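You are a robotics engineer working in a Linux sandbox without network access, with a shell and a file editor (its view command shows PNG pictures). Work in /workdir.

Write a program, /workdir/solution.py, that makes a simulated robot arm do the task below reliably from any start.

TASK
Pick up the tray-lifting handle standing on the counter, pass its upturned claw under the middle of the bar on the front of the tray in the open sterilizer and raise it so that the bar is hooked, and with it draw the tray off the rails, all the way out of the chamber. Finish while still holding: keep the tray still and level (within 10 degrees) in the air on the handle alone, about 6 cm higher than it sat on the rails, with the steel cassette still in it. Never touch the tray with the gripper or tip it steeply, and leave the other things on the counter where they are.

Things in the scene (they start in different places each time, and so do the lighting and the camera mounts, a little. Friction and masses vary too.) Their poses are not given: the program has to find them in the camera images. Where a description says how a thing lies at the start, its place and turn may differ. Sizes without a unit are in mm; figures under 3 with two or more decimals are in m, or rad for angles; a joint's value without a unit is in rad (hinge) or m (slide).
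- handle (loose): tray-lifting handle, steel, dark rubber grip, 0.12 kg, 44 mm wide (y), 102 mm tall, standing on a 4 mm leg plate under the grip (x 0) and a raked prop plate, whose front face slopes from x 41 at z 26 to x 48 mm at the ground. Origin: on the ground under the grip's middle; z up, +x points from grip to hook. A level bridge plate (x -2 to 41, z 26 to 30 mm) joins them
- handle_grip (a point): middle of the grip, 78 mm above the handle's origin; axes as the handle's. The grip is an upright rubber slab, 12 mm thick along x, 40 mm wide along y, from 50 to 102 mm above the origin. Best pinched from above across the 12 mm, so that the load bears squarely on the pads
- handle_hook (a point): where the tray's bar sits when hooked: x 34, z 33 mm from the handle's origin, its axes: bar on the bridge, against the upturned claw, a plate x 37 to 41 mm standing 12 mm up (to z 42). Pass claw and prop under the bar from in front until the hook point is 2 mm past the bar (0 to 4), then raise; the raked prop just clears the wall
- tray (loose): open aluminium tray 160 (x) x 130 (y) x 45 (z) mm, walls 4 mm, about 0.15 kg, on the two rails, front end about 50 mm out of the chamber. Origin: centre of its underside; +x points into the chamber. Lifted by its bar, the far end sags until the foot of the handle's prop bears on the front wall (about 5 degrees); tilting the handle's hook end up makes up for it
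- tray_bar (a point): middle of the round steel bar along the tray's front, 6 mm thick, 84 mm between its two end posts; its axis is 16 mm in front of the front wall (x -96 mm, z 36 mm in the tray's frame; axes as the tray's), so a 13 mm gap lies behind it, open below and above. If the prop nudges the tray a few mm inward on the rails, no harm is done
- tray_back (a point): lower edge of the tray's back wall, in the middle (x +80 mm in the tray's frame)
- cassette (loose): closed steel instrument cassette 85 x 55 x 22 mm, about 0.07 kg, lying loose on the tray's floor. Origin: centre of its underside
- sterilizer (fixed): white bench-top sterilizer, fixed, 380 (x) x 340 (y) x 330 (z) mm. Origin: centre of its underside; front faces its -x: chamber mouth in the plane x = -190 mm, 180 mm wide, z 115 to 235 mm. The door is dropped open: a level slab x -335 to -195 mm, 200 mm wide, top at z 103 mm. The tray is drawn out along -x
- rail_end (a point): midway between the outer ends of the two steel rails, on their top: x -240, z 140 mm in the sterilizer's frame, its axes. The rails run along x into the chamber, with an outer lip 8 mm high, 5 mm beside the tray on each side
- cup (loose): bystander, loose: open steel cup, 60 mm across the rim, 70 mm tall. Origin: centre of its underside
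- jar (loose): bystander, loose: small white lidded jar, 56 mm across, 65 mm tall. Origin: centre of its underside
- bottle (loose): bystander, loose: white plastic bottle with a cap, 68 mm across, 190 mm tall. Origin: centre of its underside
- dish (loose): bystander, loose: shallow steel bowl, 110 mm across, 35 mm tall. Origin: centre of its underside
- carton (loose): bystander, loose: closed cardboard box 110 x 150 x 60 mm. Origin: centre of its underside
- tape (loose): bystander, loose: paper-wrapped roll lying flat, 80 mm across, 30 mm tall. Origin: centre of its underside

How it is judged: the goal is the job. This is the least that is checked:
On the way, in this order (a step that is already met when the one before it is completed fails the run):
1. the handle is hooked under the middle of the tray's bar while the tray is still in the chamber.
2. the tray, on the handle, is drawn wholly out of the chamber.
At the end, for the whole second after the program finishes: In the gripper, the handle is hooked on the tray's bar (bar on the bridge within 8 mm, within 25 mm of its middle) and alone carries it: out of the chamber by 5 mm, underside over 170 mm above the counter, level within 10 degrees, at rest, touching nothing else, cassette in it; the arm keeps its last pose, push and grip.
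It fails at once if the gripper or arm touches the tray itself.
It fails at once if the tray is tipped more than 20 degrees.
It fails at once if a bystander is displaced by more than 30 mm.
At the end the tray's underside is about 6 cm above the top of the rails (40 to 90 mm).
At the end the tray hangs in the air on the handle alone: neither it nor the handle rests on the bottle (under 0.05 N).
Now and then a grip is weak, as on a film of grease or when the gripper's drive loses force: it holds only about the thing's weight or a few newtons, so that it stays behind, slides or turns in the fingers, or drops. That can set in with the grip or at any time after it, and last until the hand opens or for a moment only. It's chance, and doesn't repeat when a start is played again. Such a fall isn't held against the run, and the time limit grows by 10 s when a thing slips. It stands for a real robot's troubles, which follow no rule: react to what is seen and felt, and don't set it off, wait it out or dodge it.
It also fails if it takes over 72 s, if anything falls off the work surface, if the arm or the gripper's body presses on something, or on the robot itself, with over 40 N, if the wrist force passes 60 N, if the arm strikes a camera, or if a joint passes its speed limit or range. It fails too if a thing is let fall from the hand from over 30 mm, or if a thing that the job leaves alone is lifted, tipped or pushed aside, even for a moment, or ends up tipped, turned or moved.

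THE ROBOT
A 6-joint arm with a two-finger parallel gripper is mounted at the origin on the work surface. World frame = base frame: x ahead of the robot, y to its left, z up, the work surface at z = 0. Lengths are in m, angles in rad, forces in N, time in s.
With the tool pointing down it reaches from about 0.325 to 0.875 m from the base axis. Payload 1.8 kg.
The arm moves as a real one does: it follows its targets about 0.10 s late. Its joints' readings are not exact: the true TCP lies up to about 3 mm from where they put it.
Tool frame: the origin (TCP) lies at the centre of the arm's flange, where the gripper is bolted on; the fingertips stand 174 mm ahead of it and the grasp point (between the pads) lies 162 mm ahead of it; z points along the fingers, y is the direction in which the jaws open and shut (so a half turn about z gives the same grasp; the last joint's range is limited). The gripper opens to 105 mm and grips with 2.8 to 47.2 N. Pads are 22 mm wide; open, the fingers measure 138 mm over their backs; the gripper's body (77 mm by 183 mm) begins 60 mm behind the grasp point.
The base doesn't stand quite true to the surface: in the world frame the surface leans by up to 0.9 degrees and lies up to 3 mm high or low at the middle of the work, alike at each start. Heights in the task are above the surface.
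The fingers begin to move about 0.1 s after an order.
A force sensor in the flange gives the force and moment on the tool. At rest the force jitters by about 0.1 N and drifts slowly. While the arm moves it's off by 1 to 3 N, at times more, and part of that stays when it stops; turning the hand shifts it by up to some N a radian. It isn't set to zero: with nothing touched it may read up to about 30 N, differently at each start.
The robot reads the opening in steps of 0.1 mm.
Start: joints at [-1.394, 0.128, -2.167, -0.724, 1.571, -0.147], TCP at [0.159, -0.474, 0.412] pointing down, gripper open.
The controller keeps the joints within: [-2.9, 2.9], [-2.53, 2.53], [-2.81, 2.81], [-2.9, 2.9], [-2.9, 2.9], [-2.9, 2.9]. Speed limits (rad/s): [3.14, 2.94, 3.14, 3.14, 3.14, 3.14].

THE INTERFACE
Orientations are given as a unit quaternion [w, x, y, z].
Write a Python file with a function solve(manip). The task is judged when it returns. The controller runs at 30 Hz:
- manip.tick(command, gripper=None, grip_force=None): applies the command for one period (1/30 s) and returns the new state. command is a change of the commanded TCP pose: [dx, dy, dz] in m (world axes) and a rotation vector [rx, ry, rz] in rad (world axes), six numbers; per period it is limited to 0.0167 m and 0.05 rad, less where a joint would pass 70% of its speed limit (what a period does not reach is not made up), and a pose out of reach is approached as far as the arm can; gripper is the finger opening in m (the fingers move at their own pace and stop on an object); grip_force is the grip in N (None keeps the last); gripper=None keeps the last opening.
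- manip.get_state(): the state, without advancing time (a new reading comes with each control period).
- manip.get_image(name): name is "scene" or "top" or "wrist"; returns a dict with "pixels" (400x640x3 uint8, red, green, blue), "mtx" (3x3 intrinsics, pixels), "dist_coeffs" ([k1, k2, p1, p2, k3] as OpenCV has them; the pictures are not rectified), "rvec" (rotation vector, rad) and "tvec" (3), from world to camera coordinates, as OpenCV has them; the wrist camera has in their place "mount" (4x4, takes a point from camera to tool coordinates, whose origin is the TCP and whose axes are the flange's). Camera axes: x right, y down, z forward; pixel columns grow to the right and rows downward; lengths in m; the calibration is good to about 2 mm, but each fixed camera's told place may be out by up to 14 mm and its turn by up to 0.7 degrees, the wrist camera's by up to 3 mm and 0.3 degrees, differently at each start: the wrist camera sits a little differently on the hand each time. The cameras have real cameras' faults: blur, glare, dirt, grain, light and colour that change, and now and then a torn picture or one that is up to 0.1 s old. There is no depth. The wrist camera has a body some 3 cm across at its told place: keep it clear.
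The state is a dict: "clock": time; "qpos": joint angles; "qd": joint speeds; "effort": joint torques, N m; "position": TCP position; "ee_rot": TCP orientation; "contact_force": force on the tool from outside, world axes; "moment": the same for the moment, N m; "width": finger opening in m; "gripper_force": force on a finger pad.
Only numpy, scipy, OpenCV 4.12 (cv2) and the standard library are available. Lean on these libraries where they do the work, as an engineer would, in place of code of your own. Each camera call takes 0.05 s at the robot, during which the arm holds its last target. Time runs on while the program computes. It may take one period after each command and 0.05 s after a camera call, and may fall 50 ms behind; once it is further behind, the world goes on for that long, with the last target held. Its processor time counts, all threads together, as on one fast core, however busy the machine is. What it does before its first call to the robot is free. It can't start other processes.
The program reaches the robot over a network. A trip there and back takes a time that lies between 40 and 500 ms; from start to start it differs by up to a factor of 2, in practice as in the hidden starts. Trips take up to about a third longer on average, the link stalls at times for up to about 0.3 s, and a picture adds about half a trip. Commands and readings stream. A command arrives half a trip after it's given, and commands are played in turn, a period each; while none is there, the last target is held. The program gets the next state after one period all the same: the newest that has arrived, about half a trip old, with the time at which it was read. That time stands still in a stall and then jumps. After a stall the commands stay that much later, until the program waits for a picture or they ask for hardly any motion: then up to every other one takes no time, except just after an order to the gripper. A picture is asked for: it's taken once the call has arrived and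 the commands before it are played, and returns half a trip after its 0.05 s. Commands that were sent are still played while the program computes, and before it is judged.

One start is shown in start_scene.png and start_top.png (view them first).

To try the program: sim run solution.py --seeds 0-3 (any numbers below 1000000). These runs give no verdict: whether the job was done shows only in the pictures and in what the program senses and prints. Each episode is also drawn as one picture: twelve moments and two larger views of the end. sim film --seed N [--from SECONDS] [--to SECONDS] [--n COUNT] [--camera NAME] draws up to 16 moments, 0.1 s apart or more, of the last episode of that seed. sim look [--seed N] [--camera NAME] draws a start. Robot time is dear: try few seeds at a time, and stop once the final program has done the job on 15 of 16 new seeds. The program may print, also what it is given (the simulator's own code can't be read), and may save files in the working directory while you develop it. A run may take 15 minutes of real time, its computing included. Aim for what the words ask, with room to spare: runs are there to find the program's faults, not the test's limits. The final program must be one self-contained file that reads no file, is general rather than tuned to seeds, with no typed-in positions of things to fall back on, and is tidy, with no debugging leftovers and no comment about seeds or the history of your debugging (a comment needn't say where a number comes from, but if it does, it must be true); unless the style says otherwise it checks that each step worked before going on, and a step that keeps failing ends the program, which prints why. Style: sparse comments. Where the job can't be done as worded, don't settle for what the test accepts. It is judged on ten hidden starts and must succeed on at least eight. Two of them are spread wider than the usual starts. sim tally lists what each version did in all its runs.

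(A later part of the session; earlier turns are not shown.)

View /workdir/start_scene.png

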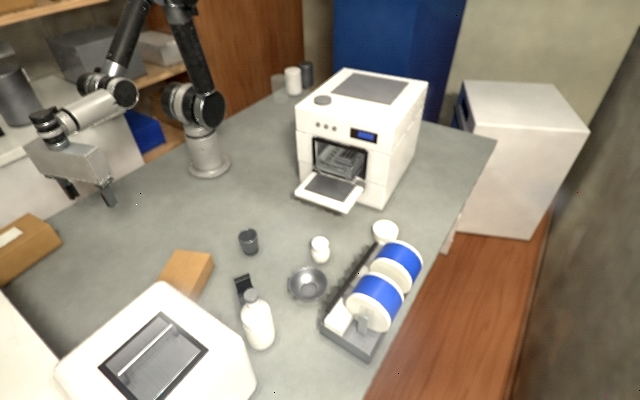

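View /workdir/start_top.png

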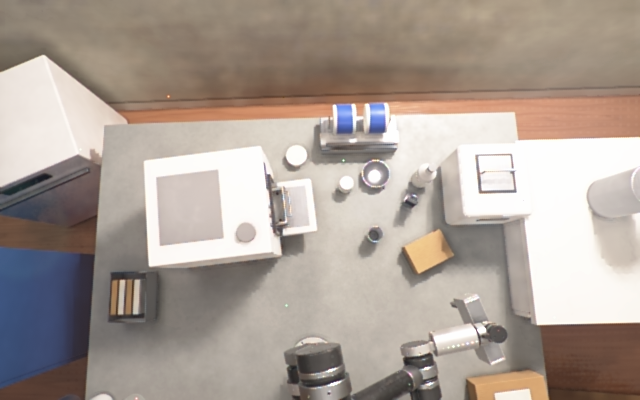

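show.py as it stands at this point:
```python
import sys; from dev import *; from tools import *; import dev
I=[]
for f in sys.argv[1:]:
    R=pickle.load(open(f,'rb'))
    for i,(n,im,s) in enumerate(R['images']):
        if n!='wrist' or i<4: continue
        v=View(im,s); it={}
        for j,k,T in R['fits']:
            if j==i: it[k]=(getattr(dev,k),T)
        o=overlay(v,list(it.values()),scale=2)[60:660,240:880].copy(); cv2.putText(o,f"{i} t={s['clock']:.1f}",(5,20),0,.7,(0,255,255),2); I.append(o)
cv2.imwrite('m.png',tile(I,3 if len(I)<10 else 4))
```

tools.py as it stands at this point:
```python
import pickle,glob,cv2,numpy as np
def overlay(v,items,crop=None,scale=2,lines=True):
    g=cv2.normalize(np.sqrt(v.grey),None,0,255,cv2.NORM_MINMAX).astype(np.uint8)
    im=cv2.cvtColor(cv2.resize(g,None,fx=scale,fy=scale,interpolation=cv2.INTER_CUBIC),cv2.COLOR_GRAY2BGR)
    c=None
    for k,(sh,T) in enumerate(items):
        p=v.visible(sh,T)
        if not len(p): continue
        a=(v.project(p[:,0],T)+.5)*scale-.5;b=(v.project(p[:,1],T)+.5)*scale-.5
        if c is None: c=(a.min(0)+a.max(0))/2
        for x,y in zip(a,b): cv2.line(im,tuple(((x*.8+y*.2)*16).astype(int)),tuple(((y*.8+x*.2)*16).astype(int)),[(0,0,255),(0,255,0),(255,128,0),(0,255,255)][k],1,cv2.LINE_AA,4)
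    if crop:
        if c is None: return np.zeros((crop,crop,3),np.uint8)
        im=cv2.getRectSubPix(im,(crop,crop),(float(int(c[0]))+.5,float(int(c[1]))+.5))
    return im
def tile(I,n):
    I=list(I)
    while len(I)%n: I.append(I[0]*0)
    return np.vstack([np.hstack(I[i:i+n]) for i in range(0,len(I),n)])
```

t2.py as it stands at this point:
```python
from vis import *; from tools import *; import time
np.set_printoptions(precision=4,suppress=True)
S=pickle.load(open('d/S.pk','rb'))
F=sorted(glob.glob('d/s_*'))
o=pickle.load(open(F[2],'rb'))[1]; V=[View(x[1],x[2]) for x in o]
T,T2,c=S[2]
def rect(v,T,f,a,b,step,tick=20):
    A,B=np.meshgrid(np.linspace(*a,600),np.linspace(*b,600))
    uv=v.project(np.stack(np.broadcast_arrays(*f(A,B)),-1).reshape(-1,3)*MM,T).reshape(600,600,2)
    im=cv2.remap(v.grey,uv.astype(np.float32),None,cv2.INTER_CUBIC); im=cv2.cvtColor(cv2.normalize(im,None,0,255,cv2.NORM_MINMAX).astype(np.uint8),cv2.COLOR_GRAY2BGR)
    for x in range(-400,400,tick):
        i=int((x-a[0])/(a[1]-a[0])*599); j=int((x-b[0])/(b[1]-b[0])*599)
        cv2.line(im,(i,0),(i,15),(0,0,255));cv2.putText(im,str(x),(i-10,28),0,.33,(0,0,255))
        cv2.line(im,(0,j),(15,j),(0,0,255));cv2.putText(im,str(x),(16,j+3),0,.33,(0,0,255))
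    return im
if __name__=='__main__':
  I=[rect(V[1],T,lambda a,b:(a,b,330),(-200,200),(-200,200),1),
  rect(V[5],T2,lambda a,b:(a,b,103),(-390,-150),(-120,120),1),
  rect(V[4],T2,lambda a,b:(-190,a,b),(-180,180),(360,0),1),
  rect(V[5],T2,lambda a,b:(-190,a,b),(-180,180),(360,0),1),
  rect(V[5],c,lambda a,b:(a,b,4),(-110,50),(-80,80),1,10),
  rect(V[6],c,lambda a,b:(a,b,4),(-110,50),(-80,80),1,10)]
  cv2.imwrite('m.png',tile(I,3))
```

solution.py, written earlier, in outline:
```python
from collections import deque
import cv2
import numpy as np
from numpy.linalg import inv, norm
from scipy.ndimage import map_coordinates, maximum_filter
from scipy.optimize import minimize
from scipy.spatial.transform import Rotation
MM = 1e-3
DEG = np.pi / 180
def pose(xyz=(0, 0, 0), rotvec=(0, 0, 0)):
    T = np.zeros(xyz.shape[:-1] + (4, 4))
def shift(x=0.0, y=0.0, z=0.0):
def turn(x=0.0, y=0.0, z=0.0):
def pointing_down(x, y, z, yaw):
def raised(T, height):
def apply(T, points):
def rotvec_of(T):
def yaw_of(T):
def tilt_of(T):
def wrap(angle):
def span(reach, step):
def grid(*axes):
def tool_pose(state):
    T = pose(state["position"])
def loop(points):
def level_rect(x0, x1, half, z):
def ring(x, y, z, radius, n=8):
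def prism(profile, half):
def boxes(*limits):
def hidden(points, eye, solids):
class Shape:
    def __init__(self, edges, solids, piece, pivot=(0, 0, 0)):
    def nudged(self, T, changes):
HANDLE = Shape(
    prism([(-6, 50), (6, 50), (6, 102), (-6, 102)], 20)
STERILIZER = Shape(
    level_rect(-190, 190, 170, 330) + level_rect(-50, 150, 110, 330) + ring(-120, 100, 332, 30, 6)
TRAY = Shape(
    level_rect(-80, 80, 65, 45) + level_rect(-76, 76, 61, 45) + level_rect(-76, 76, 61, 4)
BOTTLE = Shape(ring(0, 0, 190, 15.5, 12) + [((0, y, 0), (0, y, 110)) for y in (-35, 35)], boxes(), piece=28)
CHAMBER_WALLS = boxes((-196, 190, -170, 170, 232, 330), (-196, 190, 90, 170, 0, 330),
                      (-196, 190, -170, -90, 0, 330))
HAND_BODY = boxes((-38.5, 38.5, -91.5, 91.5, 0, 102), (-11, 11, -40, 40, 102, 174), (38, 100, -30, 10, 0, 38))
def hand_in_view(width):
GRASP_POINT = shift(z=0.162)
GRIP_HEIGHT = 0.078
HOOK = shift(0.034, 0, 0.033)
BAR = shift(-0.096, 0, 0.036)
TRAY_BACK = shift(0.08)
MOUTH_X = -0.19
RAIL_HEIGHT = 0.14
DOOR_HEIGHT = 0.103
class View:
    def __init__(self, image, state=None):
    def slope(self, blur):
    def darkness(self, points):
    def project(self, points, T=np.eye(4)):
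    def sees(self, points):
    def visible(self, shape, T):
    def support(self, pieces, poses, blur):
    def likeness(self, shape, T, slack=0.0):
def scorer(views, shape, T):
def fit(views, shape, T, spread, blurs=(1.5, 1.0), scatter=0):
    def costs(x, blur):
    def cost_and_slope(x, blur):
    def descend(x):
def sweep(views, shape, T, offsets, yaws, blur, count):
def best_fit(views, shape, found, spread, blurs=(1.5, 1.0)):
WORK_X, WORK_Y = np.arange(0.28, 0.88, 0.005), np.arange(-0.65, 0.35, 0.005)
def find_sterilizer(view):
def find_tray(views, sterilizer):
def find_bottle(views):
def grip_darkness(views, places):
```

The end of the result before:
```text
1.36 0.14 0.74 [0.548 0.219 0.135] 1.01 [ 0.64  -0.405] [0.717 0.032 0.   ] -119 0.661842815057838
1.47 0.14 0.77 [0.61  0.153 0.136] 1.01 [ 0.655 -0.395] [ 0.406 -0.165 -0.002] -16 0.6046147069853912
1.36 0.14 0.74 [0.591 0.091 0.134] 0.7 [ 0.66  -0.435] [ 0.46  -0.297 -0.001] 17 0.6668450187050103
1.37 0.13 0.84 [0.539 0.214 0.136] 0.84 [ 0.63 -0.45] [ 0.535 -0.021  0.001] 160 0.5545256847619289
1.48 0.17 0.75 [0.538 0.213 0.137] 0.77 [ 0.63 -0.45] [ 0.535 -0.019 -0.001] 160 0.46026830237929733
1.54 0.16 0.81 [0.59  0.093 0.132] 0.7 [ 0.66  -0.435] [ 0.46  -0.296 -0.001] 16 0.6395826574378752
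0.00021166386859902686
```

```bash
cd /workdir; sim run dev.py --seeds 0,1,2,47
```

```text
seed 0: ran (31.21 s, 3.62 s of it while the program computed)
  peaks (forces smoothed over 0.04 s; joint_speed as a share of its limit): {'wrist_N': 4.52, 'joint_speed': 0.4}
  printed:
      6.8 s  tray at [0.547 0.217 0.137] (score 1.02), bottle at [ 0.64  -0.405]
      6.8 s  handle at [ 0.718  0.035 -0.003], yaw -120 (rating 0.62)
            close <[ 3.  -2.9  1.8] [0.  0.  0.3]> 0.71 q6 -2.67 -2.67
            close <[-0.3 -0.7 -0.3] [0.  0.  0.7]> 0.74 q6 -2.68 -2.68
            hand <[ 0.5 -0.1  0. ] [0.5 0.3 0.2]> 0.63
     16.2 s  holding the handle, 312 mm from the bottle
            hand <[ 0.2 -0.3  0.8] [-0.1 -0.3 -0.2]> 0.63
            tray <[-0.3  0.8 -0.6] [0.1 0.1 0. ]> hook <[-34.3  -1.9  16.9] [-0.3 -3.4 -0.2]> 0.76 M [22.15 -0.01]
            hand <[-0.3  0.2 -0.2] [0.2 0.1 0.2]> 0.75
            tray <[-0.5 -0.1  0.7] [-0.   0.  -0.1]> hook <[  4.    0.3 -21.9] [ 0.1 -3.   0.1]> 1.06 M [22.79 -0.02]
            hand <[-0.3  0.  -0.5] [-0.3  0.7  0.3]> 0.65
            tray <[-2.1 -0.6  0.4] [-0.   0.9  0.3]> hook <[ 1.6  1.  -1.8] [ 0.  -5.4 -0.3]> 0.98 M [25.24 -0.42]
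     25.1 s  tray carried: back -118 mm out, 16 mm up, tilt 0.9 deg, hook point at [ 1.6  1.  -1.8] mm from the bar's middle
            hand <[-0.5  0.2  0.4] [ 0.9  0.2 -0.2]> 0.64
            tray <[-2.3 -0.4  0.4] [-0.2  1.6  0.2]> hook <[ 1.3  0.6 -3.1] [ 0.2 -6.1 -0.2]> 0.87 M [24.69 -0.43]
     28.1 s  tray carried: back 31 mm out, 14 mm up, tilt 1.7 deg, hook point at [ 1.3  0.6 -3.1] mm from the bar's middle
            hand <[-0.6  0.3  0.3] [ 0.9  0.1 -0.3]> 0.67
            tray <[-2.4 -0.4  0.6] [-0.2  1.7  0.2]> hook <[ 1.4  0.6 -3.3] [ 0.2 -6.2 -0.2]> 0.92 M [25.53 -0.51]
     29.7 s  tray carried: back 30 mm out, 62 mm up, tilt 0.0 deg, hook point at [ 1.4  0.6 -3.3] mm from the bar's middle
     29.7 s  done
    d/r_1799217873.159.pkl
seed 1: ran (28.67 s, 3.48 s of it while the program computed)
  peaks (forces smoothed over 0.04 s; joint_speed as a share of its limit): {'wrist_N': 4.48, 'joint_speed': 0.42}
  printed:
      6.8 s  tray at [0.538 0.213 0.137] (score 0.75), bottle at [ 0.63 -0.45]
      6.8 s  handle at [ 0.536 -0.02  -0.001], yaw 160 (rating 0.44)
            close <[ 7.6  3.6 -0. ] [ 0.   0.  -2.5]> 0.57 q6 -1.4 -1.4
            close <[ 0.  -1.  -0.1] [0.  0.  0.6]> 0.7 q6 -1.36 -1.36
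            hand <[2.8 0.7 0.4] [ 0.2 -0.  -0.4]> 0.6
     15.4 s  holding the handle, 328 mm from the bottle
            hand <[0.4 0.4 0.6] [-0.1 -0.  -0.2]> 0.62
            tray <[0.1 0.6 0.2] [-0.  -0.1  0. ]> hook <[-34.6  -1.   14.1] [-0.  -3.  -0.3]> 0.86 M [ 5.78 -0.04]
            hand <[-0.2  0.2 -0.5] [-0.1  0.4  0.2]> 0.57
            tray <[ 0.3  0.4 -0.2] [-0.1 -0.1 -0.1]> hook <[  3.6  -0.3 -18.8] [ 0.  -2.9  0.2]> 0.8 M [ 6.03 -0.04]
            hand <[0.1 0.1 0.1] [ 0.2  0.6 -0.5]> 0.58
            tray <[-2.9 -0.9 -0.4] [-0.5  1.9  0.1]> hook <[ 1.7  0.6 -2.8] [ 0.5 -6.4 -0.1]> 0.79 M [ 8.78 -0.44]
     23.1 s  tray carried: back -100 mm out, 13 mm up, tilt 2.1 deg, hook point at [ 1.7  0.6 -2.8] mm from the bar's middle
            hand <[-0.2  0.2  0.7] [ 0.1  0.4 -0.2]> 0.59
            tray <[-1.1  0.4 -2.6] [0.1 1.1 0.5]> hook <[0.4 0.6 0.7] [-0.1 -5.6 -0.5]> 1.03 M [ 8.33 -0.46]
     25.4 s  tray carried: back 28 mm out, 11 mm up, tilt 1.2 deg, hook point at [0.4 0.6 0.7] mm from the bar's middle
            hand <[0.  0.5 0.9] [-0.   0.8 -0.2]> 0.61
            tray <[-1.1  0.4 -2.7] [-0.   0.9  0.5]> hook <[0.5 0.4 1.2] [ 0.  -5.4 -0.5]> 1.08 M [ 8.59 -0.48]
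     27.2 s  tray carried: back 30 mm out, 62 mm up, tilt 0.3 deg, hook point at [0.5 0.4 1.2] mm from the bar's middle
     27.2 s  done
    d/r_1799217870.673.pkl
seed 2: ran (29.16 s, 3.59 s of it while the program computed)
  peaks (forces smoothed over 0.04 s; joint_speed as a share of its limit): {'wrist_N': 4.07, 'joint_speed': 0.32}
  printed:
      6.5 s  tray at [0.59  0.093 0.132] (score 0.72), bottle at [ 0.66  -0.435]
      6.5 s  handle at [ 0.46  -0.296 -0.001], yaw 16 (rating 0.64)
            close <[-0.5 -0.4 -1.1] [0.  0.  0.5]> 0.76 q6 0.58 0.58
            close <[0.  0.  0.1] [0. 0. 0.]> 0.71 q6 0.58 0.58
            hand <[ 1.  -0.3  0.5] [ 0.3  0.  -0.5]> 0.6
     15.4 s  holding the handle, 126 mm from the bottle
            hand <[-0.5  0.4  0.3] [-0.1 -0.2 -0.2]> 0.53
            tray <[-1.4  0.8  2. ] [0.1 0.1 0.1]> hook <[-34.7  -0.3  11.3] [-0.1 -3.2 -0.3]> 0.75 M [18.73  0.25]
            hand <[0.4 0.1 0.2] [0.1 0.4 0.1]> 0.49
            tray <[-0.3  0.2  0.7] [-0.1  0.1  0.1]> hook <[  3.5   0.  -20.2] [-0.  -3.1 -0.1]> 0.58 M [19.    0.26]
            hand <[-0.3  0.4  0.1] [-0.1  0.4 -0.3]> 0.55
            tray <[-0.8  0.3 -1.2] [-0.2  1.   1. ]> hook <[ 0.2  1.2 -0.4] [ 0.1 -5.5 -1. ]> 0.71 M [20.79 -0.09]
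     23.4 s  tray carried: back -101 mm out, 16 mm up, tilt 1.3 deg, hook point at [ 0.2  1.2 -0.4] mm from the bar's middle
            hand <[-0.1 -0.3  1. ] [-0.5 -0.3  0.4]> 0.6
            tray <[-0.3 -0.1 -1.8] [-0.4  0.9  0.8]> hook <[-0.3  1.1  0.3] [ 0.4 -5.4 -0.8]> 0.96 M [20.79 -0.09]
     26.0 s  tray carried: back 30 mm out, 15 mm up, tilt 1.2 deg, hook point at [-0.3  1.1  0.3] mm from the bar's middle
            hand <[ 0.1 -0.3  1.1] [-0.7  0.1  0.1]> 0.49
            tray <[-0.5 -0.1 -2. ] [-0.6  0.9  0.7]> hook <[-0.1  1.   0.5] [ 0.6 -5.4 -0.8]> 0.86 M [21.19 -0.11]
     27.7 s  tray carried: back 30 mm out, 62 mm up, tilt 0.1 deg, hook point at [-0.1  1.   0.5] mm from the bar's middle
     27.7 s  done
    d/r_1799217870.694.pkl
seed 47: ran (31.6 s, 3.32 s of it while the program computed)
  peaks (forces smoothed over 0.04 s; joint_speed as a share of its limit): {'wrist_N': 4.46, 'joint_speed': 0.37}
  printed:
      6.6 s  tray at [0.55  0.169 0.129] (score 0.82), bottle at [ 0.68 -0.42]
      6.6 s  handle at [ 0.601 -0.384 -0.001], yaw -122 (rating 0.69)
            close <[-0.9 -0.6 -0.8] [0.  0.  0.1]> 0.56 q6 2.83 2.83
            close <[ 1.2 -0.3 -0.6] [0.  0.  0.6]> 0.6 q6 2.83 2.83
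            hand <[ 1.3 -1.2 -0.6] [-0.1 -0.   0.2]> 0.64
     16.7 s  holding the handle, 15 mm from the bottle
            hand <[-0.2  0.1  0.1] [ 0.3 -0.1 -0.5]> 0.73
            tray <[-1.8  0.4  2.3] [0.1 0.1 0.3]> hook <[-33.2  -0.4  12.6] [ 0.1 -3.2 -0.7]> 0.92 M [-2.12 -0.11]
            hand <[ 0.2 -0.7  0.1] [ 0.2 -0.1  0.2]> 0.65
            tray <[-0.3  0.3  0.9] [0.1 0.1 0.1]> hook <[  3.6   0.1 -21.9] [-0.  -3.1 -0.1]> 0.88 M [-2.23 -0.1 ]
            hand <[-0.1  0.4  0.3] [ 0.1  0.2 -0.7]> 0.58
            tray <[-1.3 -0.9  1. ] [-0.   1.1  0.4]> hook <[ 0.7  1.6 -2.9] [ 0.  -5.6 -0.4]> 0.8 M [ 0.33 -0.44]
     26.1 s  tray carried: back -115 mm out, 18 mm up, tilt 1.4 deg, hook point at [ 0.7  1.6 -2.9] mm from the bar's middle
            hand <[ 0.  -0.2  0.5] [-0.   0.4 -0.3]> 0.64
            tray <[-0.5  0.  -0.4] [0.5 0.7 0.5]> hook <[ 0.1  1.2 -0.8] [-0.5 -5.2 -0.5]> 1.13 M [ 0.39 -0.44]
     28.5 s  tray carried: back 29 mm out, 17 mm up, tilt 1.1 deg, hook point at [ 0.1  1.2 -0.8] mm from the bar's middle
            hand <[ 0.  -0.   0.3] [ 0.1  0.3 -0.2]> 0.63
            tray <[-0.9 -0.2  0.2] [0.4 0.8 0.4]> hook <[ 0.4  1.2 -1.5] [-0.4 -5.3 -0.4]> 1.21 M [ 0.34 -0.46]
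     30.1 s  tray carried: back 31 mm out, 63 mm up, tilt 0.1 deg, hook point at [ 0.4  1.2 -1.5] mm from the bar's middle
     30.1 s  done
    d/r_1799217872.808.pkl
seed 0 drawn, picture: /workdir/pics/film_11_0.png
seed 1 drawn, picture: /workdir/pics/film_11_1.png
seed 2 drawn, picture: /workdir/pics/film_11_2.png
seed 47 drawn, picture: /workdir/pics/film_11_47.png
4 run
```

View /workdir/pics/film_11_47.png

```bash
cd /workdir; python3 show.py d/r_1799217873.159.pkl; sim film --seed 47 --from 13.5 --to 18.5 --n 8 --camera scene
```

View /workdir/m.png

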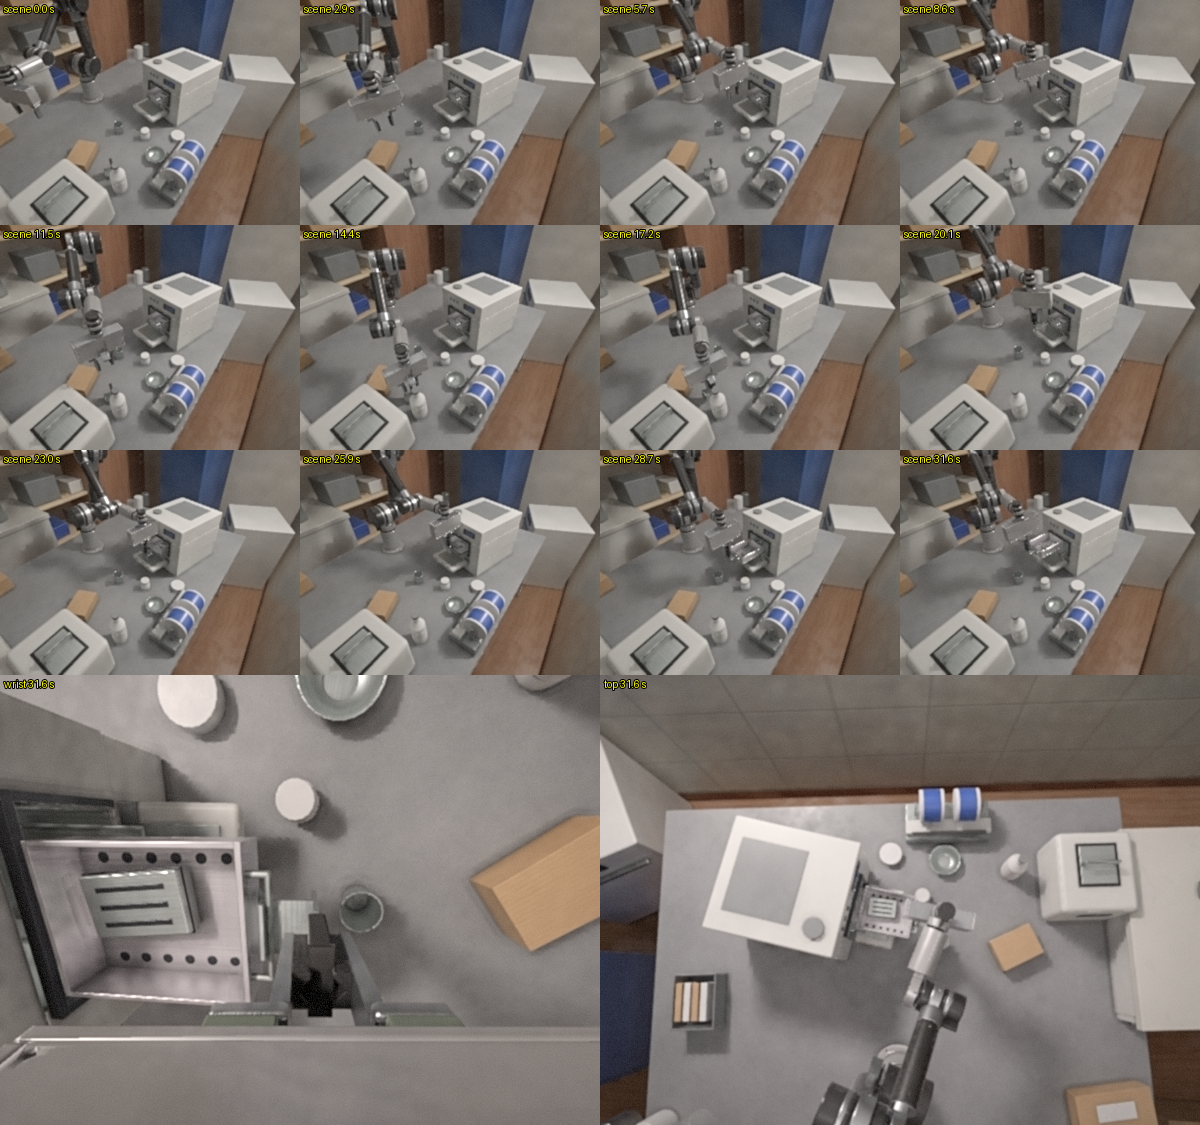

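```text
picture: /workdir/pics/part_0_47.png
```

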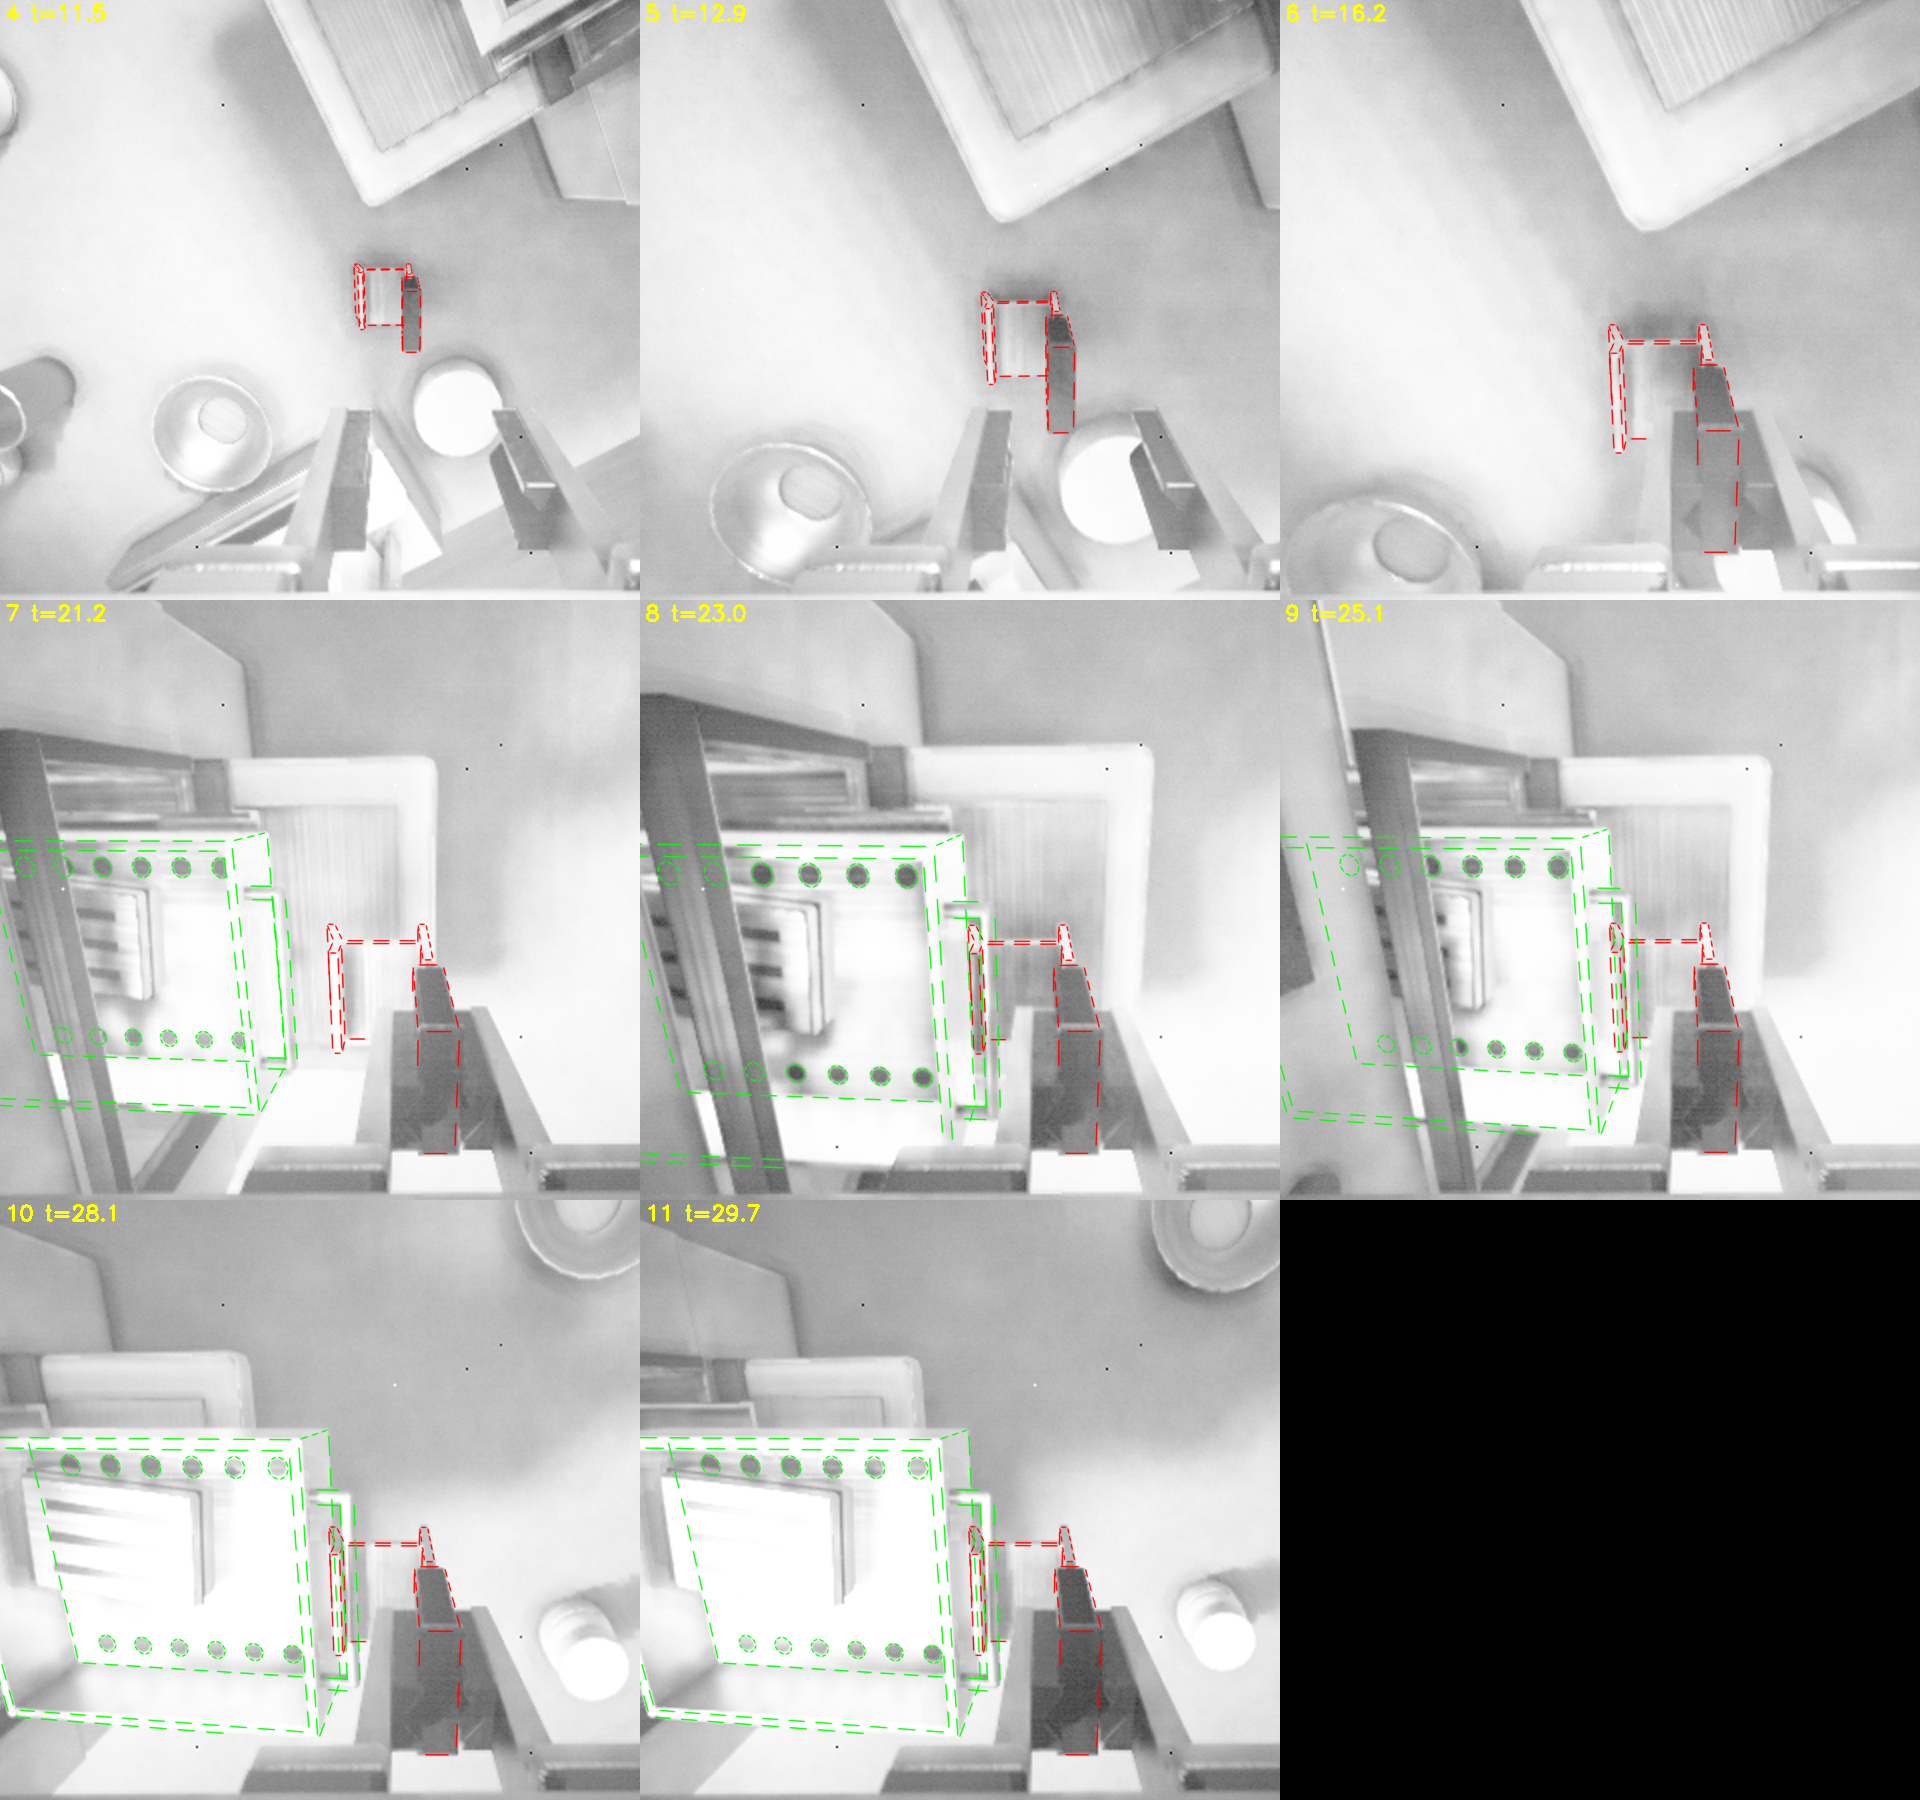

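```bash
cd /workdir; cat > t6.py <<'E'
from solution import *; from tools import *; import sys
from t2 import rect
I=[]
for f in sorted(glob.glob('d/r_*')):
    R=pickle.load(open(f,'rb')); S=R['ster']; V=[View(im,s) for n,im,s in R['images'][1:4]]
    T=[T for j,k,T in R['fits'] if k=='TRAY'][0]; print((inv(S)@T)[:3,3].round(4), (rotvec_of(inv(S)@T)/DEG).round(1))
    I+=[cv2.resize(overlay(V[2],[(STERILIZER,S)],scale=2)[:700,:700],(600,600)),rect(V[2],S,lambda a,b:(a,b,103),(-390,-150),(-120,120),1),rect(V[2],S,lambda a,b:(-190,a,b),(-180,180),(360,0),1)]
cv2.imwrite('m.png',tile(I,3))
E
python3 t6.py
```

View /workdir/m.png

View /workdir/pics/part_0_47.png

```text
[-0.163   0.0018  0.1397] [ 0.1  0.2 -0.2]
[-0.1629  0.0021  0.1418] [0.4 0.2 0.4]
[-0.1487  0.0078  0.1423] [ 0.1  0.1 -0.2]
[-0.145   0.0082  0.1395] [ 0.3  0.  -0.3]
```

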